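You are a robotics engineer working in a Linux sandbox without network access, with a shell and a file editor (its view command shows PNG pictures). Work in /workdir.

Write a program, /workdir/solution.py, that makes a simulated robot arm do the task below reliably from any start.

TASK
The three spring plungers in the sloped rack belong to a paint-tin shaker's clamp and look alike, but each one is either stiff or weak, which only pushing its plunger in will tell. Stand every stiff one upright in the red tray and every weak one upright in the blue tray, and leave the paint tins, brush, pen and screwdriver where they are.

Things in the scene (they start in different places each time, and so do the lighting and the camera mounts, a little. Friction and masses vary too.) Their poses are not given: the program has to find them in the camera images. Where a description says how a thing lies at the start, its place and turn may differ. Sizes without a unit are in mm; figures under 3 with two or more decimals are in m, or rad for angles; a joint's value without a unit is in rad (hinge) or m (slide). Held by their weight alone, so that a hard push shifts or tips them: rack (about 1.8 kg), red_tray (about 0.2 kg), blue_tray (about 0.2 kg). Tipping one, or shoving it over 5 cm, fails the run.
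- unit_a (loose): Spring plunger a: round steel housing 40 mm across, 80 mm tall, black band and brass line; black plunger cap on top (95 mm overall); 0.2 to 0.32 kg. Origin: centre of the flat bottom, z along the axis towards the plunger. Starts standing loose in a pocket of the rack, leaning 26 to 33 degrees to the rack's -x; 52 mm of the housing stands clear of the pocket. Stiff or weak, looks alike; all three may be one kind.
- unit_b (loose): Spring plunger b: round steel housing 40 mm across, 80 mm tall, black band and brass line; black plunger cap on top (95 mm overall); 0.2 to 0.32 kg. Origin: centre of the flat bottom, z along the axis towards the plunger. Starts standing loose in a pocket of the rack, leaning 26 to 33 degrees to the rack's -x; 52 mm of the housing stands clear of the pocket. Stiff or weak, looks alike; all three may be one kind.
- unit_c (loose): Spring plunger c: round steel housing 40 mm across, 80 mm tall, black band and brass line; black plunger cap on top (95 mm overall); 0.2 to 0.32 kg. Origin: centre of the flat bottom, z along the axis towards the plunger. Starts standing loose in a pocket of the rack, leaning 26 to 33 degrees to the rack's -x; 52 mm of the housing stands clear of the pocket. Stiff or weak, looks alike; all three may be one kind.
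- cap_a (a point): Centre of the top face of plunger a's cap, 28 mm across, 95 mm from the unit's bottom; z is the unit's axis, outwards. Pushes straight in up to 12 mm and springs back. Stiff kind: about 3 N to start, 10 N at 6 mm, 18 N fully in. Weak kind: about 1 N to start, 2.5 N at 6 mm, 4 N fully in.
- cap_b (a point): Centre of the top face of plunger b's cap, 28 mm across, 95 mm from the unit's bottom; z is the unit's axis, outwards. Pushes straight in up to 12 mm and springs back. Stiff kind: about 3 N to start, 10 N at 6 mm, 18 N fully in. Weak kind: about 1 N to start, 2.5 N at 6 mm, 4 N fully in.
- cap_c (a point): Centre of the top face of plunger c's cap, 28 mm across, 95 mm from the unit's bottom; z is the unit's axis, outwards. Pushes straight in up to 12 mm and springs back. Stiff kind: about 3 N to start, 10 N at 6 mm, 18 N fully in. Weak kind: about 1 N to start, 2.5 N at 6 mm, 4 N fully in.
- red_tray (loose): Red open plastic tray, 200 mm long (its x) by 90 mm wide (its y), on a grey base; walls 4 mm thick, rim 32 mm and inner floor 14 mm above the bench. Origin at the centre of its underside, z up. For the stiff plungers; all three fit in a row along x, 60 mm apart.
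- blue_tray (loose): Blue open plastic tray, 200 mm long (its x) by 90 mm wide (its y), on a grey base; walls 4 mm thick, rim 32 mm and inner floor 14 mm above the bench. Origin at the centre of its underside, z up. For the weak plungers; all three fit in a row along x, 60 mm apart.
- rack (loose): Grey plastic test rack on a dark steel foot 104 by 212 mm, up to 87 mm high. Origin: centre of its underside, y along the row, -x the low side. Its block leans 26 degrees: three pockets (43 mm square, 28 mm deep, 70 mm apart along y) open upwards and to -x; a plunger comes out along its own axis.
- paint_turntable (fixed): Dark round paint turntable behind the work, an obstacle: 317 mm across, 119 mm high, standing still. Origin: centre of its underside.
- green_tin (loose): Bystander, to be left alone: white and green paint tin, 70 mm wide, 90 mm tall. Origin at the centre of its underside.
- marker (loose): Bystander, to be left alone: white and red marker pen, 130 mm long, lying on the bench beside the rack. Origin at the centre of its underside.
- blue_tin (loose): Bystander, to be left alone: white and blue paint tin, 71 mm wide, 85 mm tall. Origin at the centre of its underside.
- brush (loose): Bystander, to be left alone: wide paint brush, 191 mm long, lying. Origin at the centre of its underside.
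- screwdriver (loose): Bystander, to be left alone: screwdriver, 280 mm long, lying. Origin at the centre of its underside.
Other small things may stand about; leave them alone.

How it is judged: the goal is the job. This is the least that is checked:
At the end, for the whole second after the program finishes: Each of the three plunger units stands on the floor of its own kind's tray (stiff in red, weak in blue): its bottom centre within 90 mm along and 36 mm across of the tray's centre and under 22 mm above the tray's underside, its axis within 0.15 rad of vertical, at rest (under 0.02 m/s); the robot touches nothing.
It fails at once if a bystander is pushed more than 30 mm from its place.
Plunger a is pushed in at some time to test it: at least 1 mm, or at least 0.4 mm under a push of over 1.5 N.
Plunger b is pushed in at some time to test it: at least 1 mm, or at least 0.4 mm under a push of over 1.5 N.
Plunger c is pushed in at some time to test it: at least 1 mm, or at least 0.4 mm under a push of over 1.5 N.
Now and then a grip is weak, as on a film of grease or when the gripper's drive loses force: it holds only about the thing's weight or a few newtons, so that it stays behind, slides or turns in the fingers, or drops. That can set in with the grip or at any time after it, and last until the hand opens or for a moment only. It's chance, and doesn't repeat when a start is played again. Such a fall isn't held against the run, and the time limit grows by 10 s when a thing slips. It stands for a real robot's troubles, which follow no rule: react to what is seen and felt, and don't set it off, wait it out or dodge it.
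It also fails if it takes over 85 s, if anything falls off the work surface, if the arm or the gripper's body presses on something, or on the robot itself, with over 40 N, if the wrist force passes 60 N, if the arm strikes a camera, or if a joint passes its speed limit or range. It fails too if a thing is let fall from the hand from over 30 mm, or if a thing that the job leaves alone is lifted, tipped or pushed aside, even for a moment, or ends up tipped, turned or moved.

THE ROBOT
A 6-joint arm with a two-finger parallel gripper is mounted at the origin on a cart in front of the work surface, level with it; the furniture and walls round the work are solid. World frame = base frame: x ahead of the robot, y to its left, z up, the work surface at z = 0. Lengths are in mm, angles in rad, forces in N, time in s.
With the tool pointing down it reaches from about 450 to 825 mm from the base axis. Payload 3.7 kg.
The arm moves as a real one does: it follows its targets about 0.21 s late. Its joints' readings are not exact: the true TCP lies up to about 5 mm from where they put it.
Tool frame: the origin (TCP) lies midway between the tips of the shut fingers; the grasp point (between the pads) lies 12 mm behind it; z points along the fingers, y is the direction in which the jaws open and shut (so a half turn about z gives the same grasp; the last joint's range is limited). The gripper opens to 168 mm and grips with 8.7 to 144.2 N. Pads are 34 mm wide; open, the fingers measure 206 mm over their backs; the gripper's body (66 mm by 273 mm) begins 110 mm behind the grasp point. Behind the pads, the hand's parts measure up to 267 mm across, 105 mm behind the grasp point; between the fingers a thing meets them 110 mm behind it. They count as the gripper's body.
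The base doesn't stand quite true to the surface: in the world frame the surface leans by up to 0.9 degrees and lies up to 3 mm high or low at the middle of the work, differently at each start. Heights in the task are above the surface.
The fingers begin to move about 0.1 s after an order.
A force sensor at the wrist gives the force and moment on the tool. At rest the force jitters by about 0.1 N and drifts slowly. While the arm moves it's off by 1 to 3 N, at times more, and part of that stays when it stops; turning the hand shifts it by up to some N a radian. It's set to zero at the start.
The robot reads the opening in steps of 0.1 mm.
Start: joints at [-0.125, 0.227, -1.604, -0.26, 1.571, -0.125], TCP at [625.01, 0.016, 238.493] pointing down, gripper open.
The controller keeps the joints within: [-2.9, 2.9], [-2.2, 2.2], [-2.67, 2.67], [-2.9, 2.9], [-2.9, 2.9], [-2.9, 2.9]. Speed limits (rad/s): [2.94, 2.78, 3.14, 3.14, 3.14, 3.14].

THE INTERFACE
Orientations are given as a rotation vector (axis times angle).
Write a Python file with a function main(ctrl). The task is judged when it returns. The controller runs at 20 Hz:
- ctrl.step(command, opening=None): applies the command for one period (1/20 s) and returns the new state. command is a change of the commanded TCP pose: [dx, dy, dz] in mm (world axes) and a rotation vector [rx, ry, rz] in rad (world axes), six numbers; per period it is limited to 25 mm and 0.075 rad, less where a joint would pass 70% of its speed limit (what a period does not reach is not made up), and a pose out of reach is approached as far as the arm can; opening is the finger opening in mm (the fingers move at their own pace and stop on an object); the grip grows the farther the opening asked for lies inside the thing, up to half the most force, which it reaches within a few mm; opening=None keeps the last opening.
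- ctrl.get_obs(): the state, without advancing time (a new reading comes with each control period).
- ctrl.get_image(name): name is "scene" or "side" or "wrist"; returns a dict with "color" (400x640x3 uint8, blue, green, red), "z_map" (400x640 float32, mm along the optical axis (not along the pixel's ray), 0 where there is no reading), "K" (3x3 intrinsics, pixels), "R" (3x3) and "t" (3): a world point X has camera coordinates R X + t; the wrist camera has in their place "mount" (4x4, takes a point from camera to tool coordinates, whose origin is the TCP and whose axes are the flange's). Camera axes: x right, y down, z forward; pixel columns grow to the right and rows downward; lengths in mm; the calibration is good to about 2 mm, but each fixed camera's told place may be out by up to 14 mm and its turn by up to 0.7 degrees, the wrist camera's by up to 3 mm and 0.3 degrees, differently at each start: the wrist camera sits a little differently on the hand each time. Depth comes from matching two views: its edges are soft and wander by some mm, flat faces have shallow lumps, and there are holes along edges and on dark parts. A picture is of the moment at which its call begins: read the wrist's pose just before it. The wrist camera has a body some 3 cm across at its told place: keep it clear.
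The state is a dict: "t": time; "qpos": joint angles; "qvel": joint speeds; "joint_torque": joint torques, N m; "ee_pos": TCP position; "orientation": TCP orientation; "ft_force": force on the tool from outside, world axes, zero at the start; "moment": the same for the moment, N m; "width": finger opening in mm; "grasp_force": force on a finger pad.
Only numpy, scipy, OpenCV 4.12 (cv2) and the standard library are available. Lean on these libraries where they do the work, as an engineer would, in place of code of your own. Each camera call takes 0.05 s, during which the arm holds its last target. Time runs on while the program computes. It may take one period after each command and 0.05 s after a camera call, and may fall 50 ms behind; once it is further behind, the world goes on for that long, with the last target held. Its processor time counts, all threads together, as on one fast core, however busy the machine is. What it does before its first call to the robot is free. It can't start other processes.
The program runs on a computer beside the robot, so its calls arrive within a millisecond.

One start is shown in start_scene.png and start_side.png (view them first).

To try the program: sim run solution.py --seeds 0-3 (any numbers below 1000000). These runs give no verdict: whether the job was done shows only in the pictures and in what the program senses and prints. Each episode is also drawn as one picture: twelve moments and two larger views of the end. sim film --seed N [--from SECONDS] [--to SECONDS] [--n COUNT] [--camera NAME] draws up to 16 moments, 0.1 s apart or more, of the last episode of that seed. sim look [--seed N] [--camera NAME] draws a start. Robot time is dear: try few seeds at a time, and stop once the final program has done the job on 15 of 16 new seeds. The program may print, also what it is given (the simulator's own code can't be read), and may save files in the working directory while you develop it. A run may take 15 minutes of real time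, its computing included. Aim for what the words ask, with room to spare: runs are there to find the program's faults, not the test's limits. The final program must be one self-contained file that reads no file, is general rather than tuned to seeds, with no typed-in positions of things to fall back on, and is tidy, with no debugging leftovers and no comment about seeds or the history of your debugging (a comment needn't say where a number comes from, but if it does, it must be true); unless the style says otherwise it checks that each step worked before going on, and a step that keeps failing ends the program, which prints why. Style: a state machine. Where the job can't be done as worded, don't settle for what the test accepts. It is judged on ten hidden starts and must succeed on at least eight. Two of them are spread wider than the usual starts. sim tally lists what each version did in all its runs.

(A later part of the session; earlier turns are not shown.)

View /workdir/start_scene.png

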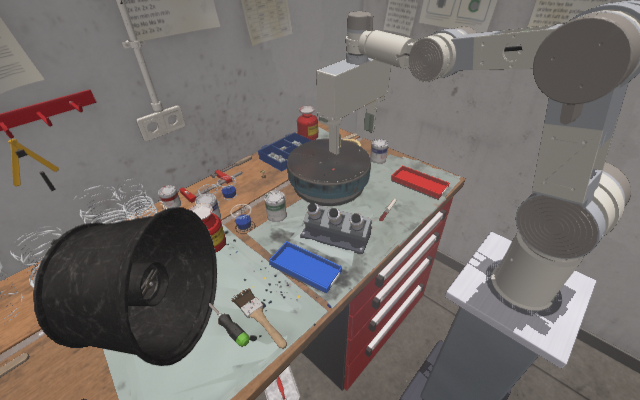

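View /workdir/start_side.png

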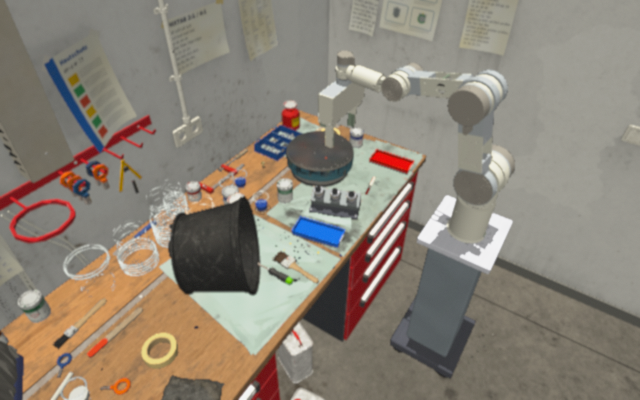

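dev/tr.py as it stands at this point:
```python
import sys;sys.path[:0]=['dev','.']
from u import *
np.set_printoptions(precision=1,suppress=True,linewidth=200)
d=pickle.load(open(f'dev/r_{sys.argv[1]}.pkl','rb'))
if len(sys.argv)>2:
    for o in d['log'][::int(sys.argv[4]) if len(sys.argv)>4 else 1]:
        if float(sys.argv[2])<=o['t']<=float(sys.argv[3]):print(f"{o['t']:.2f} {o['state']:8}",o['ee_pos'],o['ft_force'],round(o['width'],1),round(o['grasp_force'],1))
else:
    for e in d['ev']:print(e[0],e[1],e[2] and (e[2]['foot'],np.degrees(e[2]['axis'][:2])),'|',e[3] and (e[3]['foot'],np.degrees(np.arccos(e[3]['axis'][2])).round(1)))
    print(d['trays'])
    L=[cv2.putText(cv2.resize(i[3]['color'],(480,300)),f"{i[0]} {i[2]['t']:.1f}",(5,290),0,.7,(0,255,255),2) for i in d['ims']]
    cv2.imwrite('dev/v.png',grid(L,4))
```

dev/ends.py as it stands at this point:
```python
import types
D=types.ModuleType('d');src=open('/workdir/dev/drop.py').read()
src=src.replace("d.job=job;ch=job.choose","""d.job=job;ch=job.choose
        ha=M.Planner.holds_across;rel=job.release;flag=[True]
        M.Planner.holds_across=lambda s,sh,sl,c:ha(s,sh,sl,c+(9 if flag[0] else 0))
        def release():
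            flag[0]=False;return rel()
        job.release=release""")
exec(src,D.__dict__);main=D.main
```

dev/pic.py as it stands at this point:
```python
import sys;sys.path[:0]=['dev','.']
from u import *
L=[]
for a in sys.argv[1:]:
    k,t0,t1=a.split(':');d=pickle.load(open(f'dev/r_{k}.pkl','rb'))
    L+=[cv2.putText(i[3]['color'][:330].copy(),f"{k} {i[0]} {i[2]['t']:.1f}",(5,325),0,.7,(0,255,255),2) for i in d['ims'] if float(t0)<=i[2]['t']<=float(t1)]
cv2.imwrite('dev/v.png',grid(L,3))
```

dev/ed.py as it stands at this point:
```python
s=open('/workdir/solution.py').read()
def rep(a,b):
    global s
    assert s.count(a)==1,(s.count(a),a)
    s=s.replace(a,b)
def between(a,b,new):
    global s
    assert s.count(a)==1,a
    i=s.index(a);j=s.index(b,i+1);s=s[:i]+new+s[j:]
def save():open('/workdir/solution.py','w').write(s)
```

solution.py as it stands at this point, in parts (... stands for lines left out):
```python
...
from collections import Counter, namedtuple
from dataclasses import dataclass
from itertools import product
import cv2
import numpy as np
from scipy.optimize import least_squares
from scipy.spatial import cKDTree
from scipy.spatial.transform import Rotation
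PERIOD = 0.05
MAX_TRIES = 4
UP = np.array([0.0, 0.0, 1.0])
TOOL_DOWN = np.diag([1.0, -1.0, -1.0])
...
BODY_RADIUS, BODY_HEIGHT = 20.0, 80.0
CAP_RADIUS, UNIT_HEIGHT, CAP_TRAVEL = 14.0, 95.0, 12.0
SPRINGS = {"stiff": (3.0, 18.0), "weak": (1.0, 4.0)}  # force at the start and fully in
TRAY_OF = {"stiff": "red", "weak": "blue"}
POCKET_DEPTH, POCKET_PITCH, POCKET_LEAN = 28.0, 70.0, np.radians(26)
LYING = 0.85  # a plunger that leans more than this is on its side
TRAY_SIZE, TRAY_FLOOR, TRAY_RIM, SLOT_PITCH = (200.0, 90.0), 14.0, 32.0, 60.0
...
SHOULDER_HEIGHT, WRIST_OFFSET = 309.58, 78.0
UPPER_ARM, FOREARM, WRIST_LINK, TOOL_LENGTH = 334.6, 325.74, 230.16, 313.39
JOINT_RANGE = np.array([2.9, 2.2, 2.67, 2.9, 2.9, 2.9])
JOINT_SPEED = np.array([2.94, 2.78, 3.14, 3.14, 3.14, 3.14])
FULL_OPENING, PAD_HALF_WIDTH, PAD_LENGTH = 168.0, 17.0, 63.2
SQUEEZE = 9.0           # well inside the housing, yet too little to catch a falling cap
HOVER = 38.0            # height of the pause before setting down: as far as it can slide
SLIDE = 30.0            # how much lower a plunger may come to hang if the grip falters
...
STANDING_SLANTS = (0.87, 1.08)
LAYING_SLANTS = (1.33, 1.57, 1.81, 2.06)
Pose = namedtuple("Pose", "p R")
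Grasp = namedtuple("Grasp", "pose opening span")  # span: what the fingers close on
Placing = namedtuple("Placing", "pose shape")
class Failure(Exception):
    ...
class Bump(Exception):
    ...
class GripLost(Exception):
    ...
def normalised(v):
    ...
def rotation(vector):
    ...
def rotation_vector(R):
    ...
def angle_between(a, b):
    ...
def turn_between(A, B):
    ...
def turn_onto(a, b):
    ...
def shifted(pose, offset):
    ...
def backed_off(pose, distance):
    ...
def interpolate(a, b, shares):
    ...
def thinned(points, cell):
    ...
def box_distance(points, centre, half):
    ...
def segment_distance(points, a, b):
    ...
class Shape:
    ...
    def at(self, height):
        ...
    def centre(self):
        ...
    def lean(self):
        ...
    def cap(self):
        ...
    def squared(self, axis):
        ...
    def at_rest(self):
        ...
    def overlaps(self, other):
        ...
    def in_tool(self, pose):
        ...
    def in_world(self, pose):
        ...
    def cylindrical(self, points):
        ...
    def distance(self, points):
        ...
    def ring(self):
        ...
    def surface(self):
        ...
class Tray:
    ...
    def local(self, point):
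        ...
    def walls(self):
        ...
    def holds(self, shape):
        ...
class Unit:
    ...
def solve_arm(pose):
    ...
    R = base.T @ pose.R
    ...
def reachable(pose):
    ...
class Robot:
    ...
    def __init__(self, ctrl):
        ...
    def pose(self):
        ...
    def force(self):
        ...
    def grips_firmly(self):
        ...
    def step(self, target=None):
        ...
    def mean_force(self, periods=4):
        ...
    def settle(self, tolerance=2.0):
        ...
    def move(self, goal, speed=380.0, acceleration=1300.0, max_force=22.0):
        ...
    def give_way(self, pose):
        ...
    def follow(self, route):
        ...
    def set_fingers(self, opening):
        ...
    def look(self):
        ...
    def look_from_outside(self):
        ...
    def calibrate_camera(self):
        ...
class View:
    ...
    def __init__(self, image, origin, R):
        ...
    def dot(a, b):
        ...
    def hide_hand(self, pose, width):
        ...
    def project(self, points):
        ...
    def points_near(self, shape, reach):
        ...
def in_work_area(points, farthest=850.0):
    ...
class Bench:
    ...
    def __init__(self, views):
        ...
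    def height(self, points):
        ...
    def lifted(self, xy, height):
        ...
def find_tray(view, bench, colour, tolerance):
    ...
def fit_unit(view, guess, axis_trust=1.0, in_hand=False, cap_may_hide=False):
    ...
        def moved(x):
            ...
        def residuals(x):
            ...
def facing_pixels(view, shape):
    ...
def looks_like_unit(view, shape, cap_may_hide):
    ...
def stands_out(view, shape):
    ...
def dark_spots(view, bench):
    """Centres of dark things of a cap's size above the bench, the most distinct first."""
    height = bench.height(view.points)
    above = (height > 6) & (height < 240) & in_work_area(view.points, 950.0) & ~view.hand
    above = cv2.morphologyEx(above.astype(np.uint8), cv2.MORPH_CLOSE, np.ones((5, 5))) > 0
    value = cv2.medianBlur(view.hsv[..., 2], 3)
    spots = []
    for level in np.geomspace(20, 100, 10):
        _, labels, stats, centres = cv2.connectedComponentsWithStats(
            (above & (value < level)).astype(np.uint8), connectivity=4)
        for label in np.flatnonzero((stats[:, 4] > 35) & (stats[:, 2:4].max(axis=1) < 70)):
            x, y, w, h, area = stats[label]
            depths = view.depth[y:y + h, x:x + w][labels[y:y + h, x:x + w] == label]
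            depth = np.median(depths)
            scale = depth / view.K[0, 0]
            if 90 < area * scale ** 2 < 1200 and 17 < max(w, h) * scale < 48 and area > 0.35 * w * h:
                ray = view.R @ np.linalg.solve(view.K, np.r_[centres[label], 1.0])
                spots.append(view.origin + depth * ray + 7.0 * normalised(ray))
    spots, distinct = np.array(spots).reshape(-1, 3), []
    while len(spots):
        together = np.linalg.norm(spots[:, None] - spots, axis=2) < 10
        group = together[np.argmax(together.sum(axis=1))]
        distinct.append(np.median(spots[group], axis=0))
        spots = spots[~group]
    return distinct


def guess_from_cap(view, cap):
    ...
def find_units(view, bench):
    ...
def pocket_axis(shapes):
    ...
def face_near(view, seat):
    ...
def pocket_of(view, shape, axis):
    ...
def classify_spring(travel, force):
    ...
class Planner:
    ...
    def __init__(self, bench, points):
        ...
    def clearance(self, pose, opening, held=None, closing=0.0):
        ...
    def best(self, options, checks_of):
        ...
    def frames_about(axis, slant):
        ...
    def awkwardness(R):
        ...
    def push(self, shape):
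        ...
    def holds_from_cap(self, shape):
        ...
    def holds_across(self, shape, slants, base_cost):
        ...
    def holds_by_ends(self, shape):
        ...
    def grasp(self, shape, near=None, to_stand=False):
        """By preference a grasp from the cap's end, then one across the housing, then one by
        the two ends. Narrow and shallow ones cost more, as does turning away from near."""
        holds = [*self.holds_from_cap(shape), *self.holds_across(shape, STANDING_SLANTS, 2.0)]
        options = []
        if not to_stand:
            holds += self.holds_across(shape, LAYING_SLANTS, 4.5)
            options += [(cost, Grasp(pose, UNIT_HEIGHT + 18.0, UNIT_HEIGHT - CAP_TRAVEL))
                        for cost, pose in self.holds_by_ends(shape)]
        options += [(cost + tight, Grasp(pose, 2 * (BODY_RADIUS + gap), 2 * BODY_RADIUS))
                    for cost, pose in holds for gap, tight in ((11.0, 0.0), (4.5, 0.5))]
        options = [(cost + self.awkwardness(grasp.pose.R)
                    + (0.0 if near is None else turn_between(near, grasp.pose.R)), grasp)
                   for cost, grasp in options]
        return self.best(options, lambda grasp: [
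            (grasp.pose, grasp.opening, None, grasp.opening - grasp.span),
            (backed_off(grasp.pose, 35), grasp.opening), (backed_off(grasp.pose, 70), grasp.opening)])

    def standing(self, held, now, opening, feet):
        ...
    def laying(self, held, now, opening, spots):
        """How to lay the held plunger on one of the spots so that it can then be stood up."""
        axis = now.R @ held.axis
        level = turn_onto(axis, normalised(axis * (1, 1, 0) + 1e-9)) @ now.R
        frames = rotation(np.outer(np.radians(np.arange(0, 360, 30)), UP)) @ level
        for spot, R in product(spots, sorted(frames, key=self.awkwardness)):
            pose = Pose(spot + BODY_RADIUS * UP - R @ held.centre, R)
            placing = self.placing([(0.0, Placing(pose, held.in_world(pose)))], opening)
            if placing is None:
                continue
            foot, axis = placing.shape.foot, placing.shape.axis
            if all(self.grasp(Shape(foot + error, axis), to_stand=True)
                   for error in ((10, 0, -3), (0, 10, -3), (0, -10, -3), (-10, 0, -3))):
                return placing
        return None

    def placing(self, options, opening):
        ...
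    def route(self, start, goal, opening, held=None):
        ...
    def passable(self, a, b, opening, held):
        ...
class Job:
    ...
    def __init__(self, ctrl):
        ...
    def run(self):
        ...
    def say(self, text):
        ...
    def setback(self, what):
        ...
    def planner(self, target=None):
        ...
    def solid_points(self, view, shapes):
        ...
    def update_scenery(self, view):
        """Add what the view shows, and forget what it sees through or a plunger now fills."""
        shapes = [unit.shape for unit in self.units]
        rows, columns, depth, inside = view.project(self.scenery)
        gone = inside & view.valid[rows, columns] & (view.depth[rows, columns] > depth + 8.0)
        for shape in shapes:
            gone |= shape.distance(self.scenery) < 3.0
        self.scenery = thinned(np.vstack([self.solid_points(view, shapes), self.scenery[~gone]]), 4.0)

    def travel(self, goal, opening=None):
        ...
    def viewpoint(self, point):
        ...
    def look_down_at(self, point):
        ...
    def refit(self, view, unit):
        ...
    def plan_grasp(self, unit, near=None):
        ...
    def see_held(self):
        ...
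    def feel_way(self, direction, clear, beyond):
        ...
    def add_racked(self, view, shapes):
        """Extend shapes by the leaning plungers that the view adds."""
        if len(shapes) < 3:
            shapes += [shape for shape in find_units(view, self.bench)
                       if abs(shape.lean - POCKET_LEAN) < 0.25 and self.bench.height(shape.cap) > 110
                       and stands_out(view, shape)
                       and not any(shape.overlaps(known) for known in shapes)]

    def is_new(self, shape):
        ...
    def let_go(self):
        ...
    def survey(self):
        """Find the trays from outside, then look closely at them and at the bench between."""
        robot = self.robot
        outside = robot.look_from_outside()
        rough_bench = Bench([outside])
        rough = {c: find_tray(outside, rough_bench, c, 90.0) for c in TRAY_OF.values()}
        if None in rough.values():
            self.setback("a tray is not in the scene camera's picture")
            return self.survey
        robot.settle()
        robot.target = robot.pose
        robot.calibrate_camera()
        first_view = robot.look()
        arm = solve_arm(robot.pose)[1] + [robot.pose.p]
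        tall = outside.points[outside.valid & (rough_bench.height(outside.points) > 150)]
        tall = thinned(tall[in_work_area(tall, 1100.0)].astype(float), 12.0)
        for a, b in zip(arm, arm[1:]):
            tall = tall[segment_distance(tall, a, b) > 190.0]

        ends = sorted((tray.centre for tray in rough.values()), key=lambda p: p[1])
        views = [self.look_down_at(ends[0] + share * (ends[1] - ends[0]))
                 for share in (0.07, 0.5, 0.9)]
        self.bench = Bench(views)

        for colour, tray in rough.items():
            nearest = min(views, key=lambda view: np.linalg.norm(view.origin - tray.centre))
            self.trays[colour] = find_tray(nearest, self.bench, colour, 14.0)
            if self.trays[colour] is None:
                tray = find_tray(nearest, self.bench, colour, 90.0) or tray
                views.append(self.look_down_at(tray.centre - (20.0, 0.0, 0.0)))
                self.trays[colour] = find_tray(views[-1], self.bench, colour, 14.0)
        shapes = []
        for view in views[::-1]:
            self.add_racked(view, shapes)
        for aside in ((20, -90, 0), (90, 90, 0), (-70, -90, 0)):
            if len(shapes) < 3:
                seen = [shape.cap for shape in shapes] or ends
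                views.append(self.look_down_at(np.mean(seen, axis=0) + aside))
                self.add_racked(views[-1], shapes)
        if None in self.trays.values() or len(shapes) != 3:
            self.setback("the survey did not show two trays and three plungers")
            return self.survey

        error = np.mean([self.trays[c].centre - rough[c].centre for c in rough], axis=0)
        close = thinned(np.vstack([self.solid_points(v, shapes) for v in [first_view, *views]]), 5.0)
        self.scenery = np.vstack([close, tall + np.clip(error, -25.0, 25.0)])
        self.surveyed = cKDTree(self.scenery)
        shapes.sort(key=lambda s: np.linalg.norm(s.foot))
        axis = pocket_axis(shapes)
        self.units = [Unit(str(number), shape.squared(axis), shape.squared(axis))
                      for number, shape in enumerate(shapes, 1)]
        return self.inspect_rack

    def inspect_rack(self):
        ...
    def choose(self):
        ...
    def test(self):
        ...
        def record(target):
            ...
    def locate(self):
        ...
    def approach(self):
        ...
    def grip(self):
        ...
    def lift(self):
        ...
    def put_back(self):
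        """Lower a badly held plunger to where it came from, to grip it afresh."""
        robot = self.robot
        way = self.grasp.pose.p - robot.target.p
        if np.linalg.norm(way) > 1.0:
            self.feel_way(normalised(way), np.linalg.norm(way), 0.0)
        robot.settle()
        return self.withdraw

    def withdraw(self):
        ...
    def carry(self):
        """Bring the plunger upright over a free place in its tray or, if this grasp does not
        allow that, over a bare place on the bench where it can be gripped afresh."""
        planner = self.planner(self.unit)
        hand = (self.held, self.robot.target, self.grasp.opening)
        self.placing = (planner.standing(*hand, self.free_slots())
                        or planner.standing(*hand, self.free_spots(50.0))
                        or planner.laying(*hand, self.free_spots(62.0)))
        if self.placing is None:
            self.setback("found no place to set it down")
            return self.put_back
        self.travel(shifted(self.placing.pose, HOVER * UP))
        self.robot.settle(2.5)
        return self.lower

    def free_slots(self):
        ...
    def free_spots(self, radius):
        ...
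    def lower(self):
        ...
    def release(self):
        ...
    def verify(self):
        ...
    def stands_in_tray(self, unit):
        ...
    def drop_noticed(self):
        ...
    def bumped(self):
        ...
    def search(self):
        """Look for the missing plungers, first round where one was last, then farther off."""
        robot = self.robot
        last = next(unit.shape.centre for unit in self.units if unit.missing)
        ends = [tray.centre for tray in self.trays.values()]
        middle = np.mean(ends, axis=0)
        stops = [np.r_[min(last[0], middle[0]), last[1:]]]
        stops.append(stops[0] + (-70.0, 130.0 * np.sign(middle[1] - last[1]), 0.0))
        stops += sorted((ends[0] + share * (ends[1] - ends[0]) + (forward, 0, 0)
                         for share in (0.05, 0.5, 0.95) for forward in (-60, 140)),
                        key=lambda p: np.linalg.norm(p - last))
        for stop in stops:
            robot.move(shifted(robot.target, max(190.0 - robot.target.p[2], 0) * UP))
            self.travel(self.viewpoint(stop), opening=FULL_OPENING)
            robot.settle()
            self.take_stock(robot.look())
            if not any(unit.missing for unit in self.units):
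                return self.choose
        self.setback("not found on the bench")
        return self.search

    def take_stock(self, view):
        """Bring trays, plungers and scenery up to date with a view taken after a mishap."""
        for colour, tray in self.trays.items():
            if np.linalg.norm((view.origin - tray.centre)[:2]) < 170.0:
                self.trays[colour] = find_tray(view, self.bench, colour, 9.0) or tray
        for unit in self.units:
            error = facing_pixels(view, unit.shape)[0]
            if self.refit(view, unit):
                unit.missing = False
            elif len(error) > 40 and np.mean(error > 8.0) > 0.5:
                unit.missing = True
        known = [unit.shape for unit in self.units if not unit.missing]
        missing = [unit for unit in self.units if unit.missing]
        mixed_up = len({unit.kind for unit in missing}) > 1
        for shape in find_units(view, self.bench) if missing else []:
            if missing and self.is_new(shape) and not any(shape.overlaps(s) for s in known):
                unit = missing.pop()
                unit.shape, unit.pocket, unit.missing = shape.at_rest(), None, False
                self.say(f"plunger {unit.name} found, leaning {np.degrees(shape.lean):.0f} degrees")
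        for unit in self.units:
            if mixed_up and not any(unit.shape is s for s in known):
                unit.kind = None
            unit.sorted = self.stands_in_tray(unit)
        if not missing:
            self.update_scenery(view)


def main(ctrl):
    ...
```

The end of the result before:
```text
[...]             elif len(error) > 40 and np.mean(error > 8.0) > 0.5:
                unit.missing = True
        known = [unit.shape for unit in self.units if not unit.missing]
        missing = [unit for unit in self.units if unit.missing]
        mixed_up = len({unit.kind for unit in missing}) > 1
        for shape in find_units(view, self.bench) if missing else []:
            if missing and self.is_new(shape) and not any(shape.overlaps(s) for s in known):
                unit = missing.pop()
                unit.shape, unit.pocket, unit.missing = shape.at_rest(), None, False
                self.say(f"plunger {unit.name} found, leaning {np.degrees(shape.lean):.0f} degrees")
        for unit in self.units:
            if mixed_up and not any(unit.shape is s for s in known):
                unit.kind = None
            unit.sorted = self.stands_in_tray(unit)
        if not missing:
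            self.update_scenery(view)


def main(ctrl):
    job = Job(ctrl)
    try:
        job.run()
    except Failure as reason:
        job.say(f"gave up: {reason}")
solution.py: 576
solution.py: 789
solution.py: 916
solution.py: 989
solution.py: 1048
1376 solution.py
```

```bash
cd /workdir; python3 dev/tr.py 77263 18.6 22.3 3; sim run dev/ends.py --seeds 12,14; sed -n '1,/^class Job/p' solution.py | grep -n '^def \|^class \|^    def ' | awk -F: '{print $1,$2}' | tr '\n' ';'
```

```text
18.64 grip     [617.5 251.8  85. ] [ 0.   0.1 -0.2] 58.7 0.0
18.79 grip     [617.5 251.7  84.8] [0.6 1.6 0.1] 38.5 72.3
18.94 lift     [617.5 251.7  84.8] [-0.2  1.3  1.4] 38.5 72.1
19.09 lift     [617.  251.4  85. ] [ 0.  -0.5 -3.4] 38.5 72.1
19.24 lift     [617.4 254.4  91.9] [ 0.5 -0.9 -2.4] 38.5 72.1
19.39 lift     [618.6 259.   99.8] [-0.6  0.3 -1.5] 38.5 72.1
19.59 put_back [618.2 259.5 101.2] [-0.   0.  -2.1] 38.5 72.1
19.74 put_back [618.3 259.5 101.4] [ 0.1 -0.  -2.2] 38.5 72.1
19.89 put_back [618.6 259.7 101.3] [ 0.1  0.3 -1.2] 38.5 72.1
20.04 put_back [618.2 259.   98.9] [ 0.1  0.3 -2. ] 38.5 72.1
20.19 put_back [617.9 257.   95. ] [ 0.2 -0.  -2.1] 38.5 72.1
20.34 put_back [617.6 254.9  91.1] [ 0.2 -0.4 -2.5] 38.5 72.1
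20.49 put_back [617.5 253.1  87.6] [-0.4  0.4 -1.1] 38.5 72.1
20.64 put_back [618.8 252.7  87.3] [-7.7  3.9 22. ] 38.5 72.1
20.79 put_back [619.3 252.5  87.2] [-9.6  4.  26.3] 38.5 72.1
20.94 put_back [619.5 252.4  87.2] [-9.9  3.8 27.6] 38.5 72.1
21.09 put_back [619.5 252.4  87.2] [-9.9  4.  27.7] 38.5 72.1
21.24 put_back [619.5 252.4  87.2] [-10.    3.9  27.9] 38.5 72.1
21.39 put_back [619.5 252.4  87.2] [-9.9  4.  28. ] 38.5 72.1
21.54 put_back [619.5 252.4  87.2] [-10.    3.8  27.8] 38.5 72.1
21.69 put_back [619.  252.2  86.5] [-0.   1.   0.6] 41.9 0.0
21.84 withdraw [618.  251.1  84.6] [ 0.2 -0.  -0.2] 45.8 0.0
21.99 withdraw [617.7 251.1  84.3] [ 0.2  0.  -0.1] 46.0 0.0
22.14 withdraw [616.5 250.9  84.5] [-0.3 -0.8 -1.7] 46.0 0.0
22.29 withdraw [617.3 256.5  96.4] [-0.8 -1.  -2. ] 59.9 0.0
seed 12: ran (41.43 s, 0.47 s of it while the program computed)
  peaks (forces smoothed over 0.04 s; joint_speed as a share of its limit): {'wrist_N': 8.41, 'joint_speed': 0.37}
  printed:
    drop 0 3.03
      9.7 s  plunger 1 is weak: 3.0 N at 8.0 mm
     12.9 s  plunger 2 is stiff: 8.4 N at 4.8 mm
     16.1 s  plunger 3 is stiff: 8.2 N at 4.7 mm
    open at 21.775 [581.6 -52.6 223. ]
     22.5 s  plunger 3: slipped out of the fingers
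     23.9 s  plunger 3 found, leaning 106 degrees
     40.1 s  plunger 3 stands in the red tray
     40.1 s  RECOVERED
    rec 75979 cam [ 0.4 -1.5 -3.4]
seed 14: ran (66.68 s, 2.28 s of it while the program computed)
  peaks (forces smoothed over 0.04 s; joint_speed as a share of its limit): {'wrist_N': 8.45, 'joint_speed': 0.35}
  printed:
    drop 0 2.61
      9.6 s  plunger 1 is weak: 3.3 N at 8.0 mm
     12.9 s  plunger 2 is stiff: 8.3 N at 4.2 mm
     16.5 s  plunger 3 is weak: 3.3 N at 8.0 mm
     19.6 s  plunger 3: slid in the fingers when lifted
    open at 25.5417 [617.1 259.9 102.8]
     25.8 s  plunger 3: the grip went weak
     26.3 s  plunger 3: slipped out of the fingers
     29.1 s  plunger 3 found, leaning 104 degrees
     36.2 s  plunger 3: found no place to set it down
     45.9 s  plunger 3: found no place to set it down
     55.6 s  plunger 3: found no place to set it down
     65.3 s  plunger 3: found no place to set it down
     65.3 s  gave up: plunger 3: found no place to set it down (4 times)
    rec 77263 cam [-2.4 -0.6 -1. ]
seed 12 drawn, picture: /workdir/pics/film_40_12.png
seed 14 drawn, picture: /workdir/pics/film_40_14.png
2 run
51 class Failure(Exception);55 class Bump(Exception);59 class GripLost(Exception);65 def normalised(v);69 def rotation(vector);73 def rotation_vector(R);77 def angle_between(a, b);81 def turn_between(A, B);86 def turn_onto(a, b);91 def shifted(pose, offset);95 def backed_off(pose, distance);99 def interpolate(a, b, shares);105 def thinned(points, cell);111 def box_distance(points, centre, half);116 def segment_distance(points, a, b);122 class Shape;127     def at(self, height);131     def centre(self);135     def lean(self);139     def cap(self);142     def squared(self, axis);146     def at_rest(self);150     def overlaps(self, other);153     def in_tool(self, pose);156     def in_world(self, pose);159     def cylindrical(self, points);164     def distance(self, points);174     def ring(self);179     def surface(self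);191 class Tray;195     def local(self, point);199     def walls(self);206     def holds(self, shape);213 class Unit;224 def solve_arm(pose);250 def reachable(pose);261 class Robot;264     def __init__(self, ctrl);273     def pose(self);277     def force(self);281     def grips_firmly(self);284     def step(self, target=None);293     def mean_force(self, periods=4);300     def settle(self, tolerance=2.0);309     def move(self, goal, speed=380.0, acceleration=1300.0, max_force=22.0);332     def give_way(self, pose);341     def follow(self, route);345     def set_fingers(self, opening);356     def look(self);365     def look_from_outside(self);370     def calibrate_camera(self);391 class View;394     def __init__(self, image, origin, R);412     def dot(a, b);415     def hide_hand(self, pose, width);424     def project(self, points);432     def points_near(self, shape, reach);441 def in_work_area(points, farthest=850.0);446 class Bench;449     def __init__(self, views);461     def height(self, points);465     def lifted(self, xy, height);469 def find_tray(view, bench, colour, tolerance);497 def fit_unit(view, guess, axis_trust=1.0, in_hand=False, cap_may_hide=False);522 def facing_pixels(view, shape);532 def looks_like_unit(view, shape, cap_may_hide);549 def stands_out(view, shape);561 def dark_spots(view, bench);588 def guess_from_cap(view, cap);608 def find_units(view, bench);624 def pocket_axis(shapes);632 def face_near(view, seat);641 def pocket_of(view, shape, axis);655 def classify_spring(travel, force);672 class Planner;675     def __init__(self, bench, points);678     def clearance(self, pose, opening, held=None, closing=0.0);705     def best(self, options, checks_of);726     def frames_about(axis, slant);737     def awkwardness(R);740     def push(self, shape);747     def holds_from_cap(self, shape);752     def holds_across(self, shape, slants, base_cost);766     def holds_by_ends(self, shape);773     def grasp(self, shape, near=None, to_stand=False);791     def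 standing(self, held, now, opening, feet);799     def laying(self, held, now, opening, spots);815     def placing(self, options, opening);820     def route(self, start, goal, opening, held=None);838     def passable(self, a, b, opening, held);854 class Job;
```

```bash
cd /workdir; python3 dev/tr.py 75979 | tail -9 | cut -c1-150;python3 dev/tr.py 77263 | grep -A3 -m1 "approach 29"|cut -c1-150; python3 dev/tr.py 77263 33 36.5 4; python3 dev/pic.py 77263:28:40 75979:23:32
```

View /workdir/dev/v.png

```text
search 22.9 None | (array([ 574.7, -226.7,  182.4]), np.float64(0.4))
approach 23.9 None | (array([ 572.9, -196.9,   61.1]), np.float64(106.1))
grip 29.8 None | (array([ 573.4, -200.5,   59.7]), np.float64(105.3))
lift 30.2 (array([-38.3,   0.5,  10.9]), array([50.6, -0. ])) | (array([ 573.4, -200.5,   59.7]), np.float64(105.3))
carry 31.3 (array([-39.1,  -0. ,  12.2]), array([50.3, -0. ])) | (array([ 573.4, -200.5,   59.7]), np.float64(105.3))
lower 36.2 (array([-39.1,  -0. ,  12.2]), array([50.3, -0. ])) | (array([ 573.4, -200.5,   59.7]), np.float64(105.3))
release 38.7 (array([-39.3,  -0. ,  12.3]), array([50.3, -0. ])) | (array([ 573.4, -200.5,   59.7]), np.float64(105.3))
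verify 40.1 None | (array([ 573.2, -242.1,   24. ]), np.float64(0.0))
{'red': {'centre': array([ 513.4, -237. ,   23.4]), 'along': array([ 1. , -0.1, -0. ])}, 'blue': {'centre': array([594. , 352.7,  21.6]), 'along': arr
approach 29.1 None | (array([623.6, 302.4,  40.2]), np.float64(104.1))
grip 34.8 None | (array([622.3, 307.7,  38.7]), np.float64(104.1))
lift 35.1 (array([-42.8,  -0.3, -20. ]), array([55.6, -0. ])) | (array([622.3, 307.7,  38.7]), np.float64(104.1))
carry 36.2 (array([-45.6,  -0. , -20.6]), array([55.6, -0. ])) | (array([622.3, 307.7,  38.7]), np.float64(104.1))
33.10 approach [629.  349.5  45.8] [ 0.2  0.1 -1.4] 62.1 0.0
33.30 approach [630.1 350.   43.5] [0.3 0.2 0.3] 62.1 0.0
33.50 approach [630.4 350.1  43.6] [ 0.1  0.3 -0.1] 62.1 0.0
33.70 approach [630.1 350.   42.8] [ 0.   0.1 -0.1] 62.1 0.0
33.90 approach [630.3 350.   42. ] [ 0.1 -0.2  0.3] 62.1 0.0
34.10 approach [630.  349.7  37. ] [0.1 0.2 0.2] 62.1 0.0
34.30 approach [630.  349.7  31.9] [-0.1  0.7 -0.3] 62.1 0.0
34.50 approach [630.  349.7  26.9] [ 0.2 -0.1  0.4] 62.1 0.0
34.70 approach [630.  349.6  21.8] [ 0.1 -0.  -0.1] 62.1 0.0
34.90 grip     [630.  349.6  18.9] [ 0.3  0.2 -0.1] 58.5 0.0
35.10 grip     [630.1 349.6  18.5] [-0.3  0.4  0.2] 39.6 72.0
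35.30 lift     [630.1 349.6  18.5] [ 0.6  0.6 -0.3] 39.6 72.0
35.50 lift     [628.4 348.9  26.2] [-0.5 -0.2 -2.7] 39.6 72.0
35.70 lift     [630.9 349.9  38. ] [ 0.7  0.1 -0.6] 39.6 72.0
35.95 lift     [629.6 349.4  37.2] [ 0.2 -0.1 -2.8] 39.6 72.0
36.15 lift     [628.7 349.   51. ] [-0.6 -0.1 -4.2] 39.6 72.0
36.35 put_back [631.8 350.3  82.5] [0.1 1.3 1.2] 39.6 72.0
```

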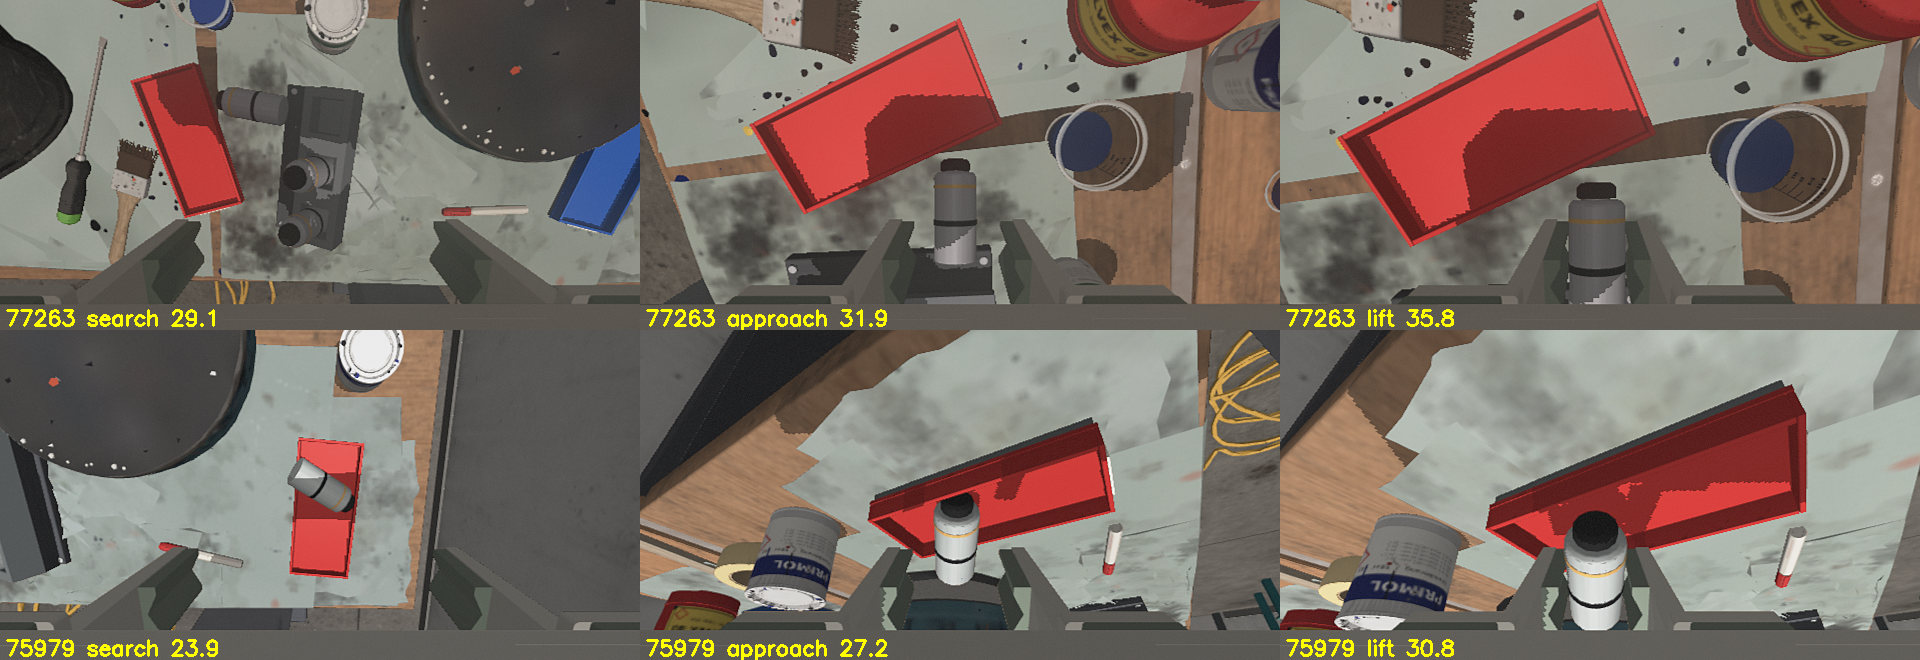

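```bash
cd /workdir; python3 - <<'E'
import sys;sys.path.insert(0,'dev')
from ed import *
rep("pose = Pose(spot + BODY_RADIUS * UP - R @ held.centre, R)","pose = Pose(spot + (BODY_RADIUS + 4.0) * UP - R @ held.centre, R)")
rep("((10, 0, -3), (0, 10, -3), (0, -10, -3), (-10, 0, -3))","((8, 0, -7), (0, 8, -7), (0, -8, -7), (-8, 0, -7))")
rep("self.free_spots(62.0)","self.free_spots(58.0)")
rep('''            self.feel_way(normalised(way), np.linalg.norm(way), 0.0)
        robot.settle()
''','''            self.feel_way(normalised(way), np.linalg.norm(way) - 5.0, 5.0)
''')
rep('''        self.scenery = thinned(np.vstack([self.solid_points(view, shapes), self.scenery[~gone]]), 4.0)''','''        fresh = self.solid_points(view, shapes)
        self.scenery = thinned(np.vstack([fresh, self.scenery[~gone]]), 4.0)''')
rep('''                       if abs(shape.lean - POCKET_LEAN) < 0.25 and self.bench.height(shape.cap) > 110
                       and stands_out(view, shape)''','''                       if abs(shape.lean - POCKET_LEAN) < 0.25
                       and self.bench.height(shape.cap) > 110 and stands_out(view, shape)''')
rep('''        close = thinned(np.vstack([self.solid_points(v, shapes) for v in [first_view, *views]]), 5.0)
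        self.scenery = np.vstack([close, tall''','''        close = np.vstack([self.solid_points(view, shapes) for view in [first_view, *views]])
        self.scenery = np.vstack([thinned(close, 5.0), tall''')
rep('''            (backed_off(grasp.pose, 35), grasp.opening), (backed_off(grasp.pose, 70), grasp.opening)])''','''            *((backed_off(grasp.pose, distance), grasp.opening) for distance in (35.0, 70.0))])''')
rep('''            if 90 < area * scale ** 2 < 1200 and 17 < max(w, h) * scale < 48 and area > 0.35 * w * h:''','''            sized = 90 < area * scale ** 2 < 1200 and 17 < max(w, h) * scale < 48
            if sized and area > 0.35 * w * h:''')
rep('''        if not missing:
            self.update_scenery(view)''','''        if not any(unit.missing for unit in self.units):
            self.update_scenery(view)''')
save()
E
OMP_NUM_THREADS=1 python3 dev/off5.py 77263 76552 | grep -v view;  sim run dev/ends.py --seeds 18; python3 dev/tr.py 76552 | tail -16 | cut -c1-150
```

```text
77263 353.7048538208008
  0.1 s  plunger 2 found, leaning 104 degrees
 grasp Shape(foot=array([623.6, 302.4,  40.2]), axis=array([ 0.2,  1. , -0.2])) (62.0, array([630.8, 344.4,  19.5]), np.float64(103.70536091867903)) 0.129567824
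    slot None 0.01 None
    spot None 0.01 None
    lay None 0.01 None
76552 353.55343139648437
  0.1 s  plunger 2 found, leaning 91 degrees
 grasp Shape(foot=array([623.1,  96.7, 143.5]), axis=array([-0.3, -1. , -0. ])) (62.0, array([612.3,  59.3, 135.9]), np.float64(61.879441874128915)) 0.057246498000000035
    slot Shape(foot=array([601.5, 447.9,  23. ]), axis=array([0., 0., 1.])) 0.01 True
    spot Shape(foot=array([452. ,  52.6,   5.4]), axis=array([0., 0., 1.])) 0.06 True
    lay Shape(foot=array([515.6, -92.9,  29.8]), axis=array([ 0.2, -1. ,  0. ])) 0.95 True
seed 18: ran (38.63 s, 1.48 s of it while the program computed)
  peaks (forces smoothed over 0.04 s; joint_speed as a share of its limit): {'wrist_N': 8.34, 'joint_speed': 0.37}
  printed:
    drop 0 2.48
     10.6 s  plunger 1 is stiff: 8.2 N at 4.3 mm
     14.1 s  plunger 2 is weak: 3.2 N at 7.7 mm
     17.5 s  plunger 3 is stiff: 8.0 N at 3.8 mm
    open at 22.7833 [636.6 215.6 219.1]
     23.5 s  plunger 3: slipped out of the fingers
     25.1 s  plunger 3 found, leaning 91 degrees
     36.4 s  plunger 3: did not touch down
     36.7 s  plunger 3: did not touch down
     37.0 s  plunger 3: did not touch down
     37.3 s  plunger 3: did not touch down
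     37.3 s  gave up: plunger 3: did not touch down (4 times)
    rec 76552 cam [-2.6 -0.9 -3.3]
seed 18 drawn, picture: /workdir/pics/film_41_18.png
1 run
test 14.1 None | (array([650.4, 263.1,  53.2]), np.float64(27.3))
approach 17.5 None | (array([650.4, 263.1,  53.2]), np.float64(27.3))
grip 19.9 None | (array([651.1, 264. ,  53.2]), np.float64(27.9))
lift 20.3 (array([-0.6, -0.5, 39.8]), array([0.1, 0. ])) | (array([651.1, 264. ,  53.2]), np.float64(27.9))
carry 21.4 (array([ 2.3,  0. , 40.1]), array([-1.6, -0. ])) | (array([651.1, 264. ,  53.2]), np.float64(27.9))
drop_noticed 23.5 (array([ 2.3,  0. , 40.1]), array([-1.6, -0. ])) | (array([651.1, 264. ,  53.2]), np.float64(27.9))
search 23.9 None | (array([609.7, -49. , 180.9]), np.float64(9.8))
approach 25.1 None | (array([623.9,  95.7, 143.7]), np.float64(91.2))
grip 29.7 None | (array([622.8,  95.1, 143.1]), np.float64(91.1))
lift 30.2 (array([ -0.6, -45.8,  -9. ]), array([-0. , 57.3])) | (array([622.8,  95.1, 143.1]), np.float64(91.1))
carry 31.3 (array([ -0.1, -43. ,  -8.8]), array([-0.4, 57.3])) | (array([622.8,  95.1, 143.1]), np.float64(91.1))
lower 33.7 (array([ -0.1, -43. ,  -8.8]), array([-0.4, 57.3])) | (array([622.8,  95.1, 143.1]), np.float64(91.1))
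lower 36.4 (array([  0.1, -43.7,  -8.5]), array([-0.5, 57.3])) | (array([622.8,  95.1, 143.1]), np.float64(91.1))
lower 36.7 (array([  0.2, -41.5,  -8.5]), array([-0.6, 57.3])) | (array([622.8,  95.1, 143.1]), np.float64(91.1))
lower 37.0 (array([ -0.1, -43.6,  -8.3]), array([-0.3, 57.3])) | (array([622.8,  95.1, 143.1]), np.float64(91.1))
{'red': {'centre': array([ 523.9, -258.9,   19.3]), 'along': array([1. , 0.1, 0. ])}, 'blue': {'centre': array([542.8, 459.9,  22.2]), 'along': array(
```

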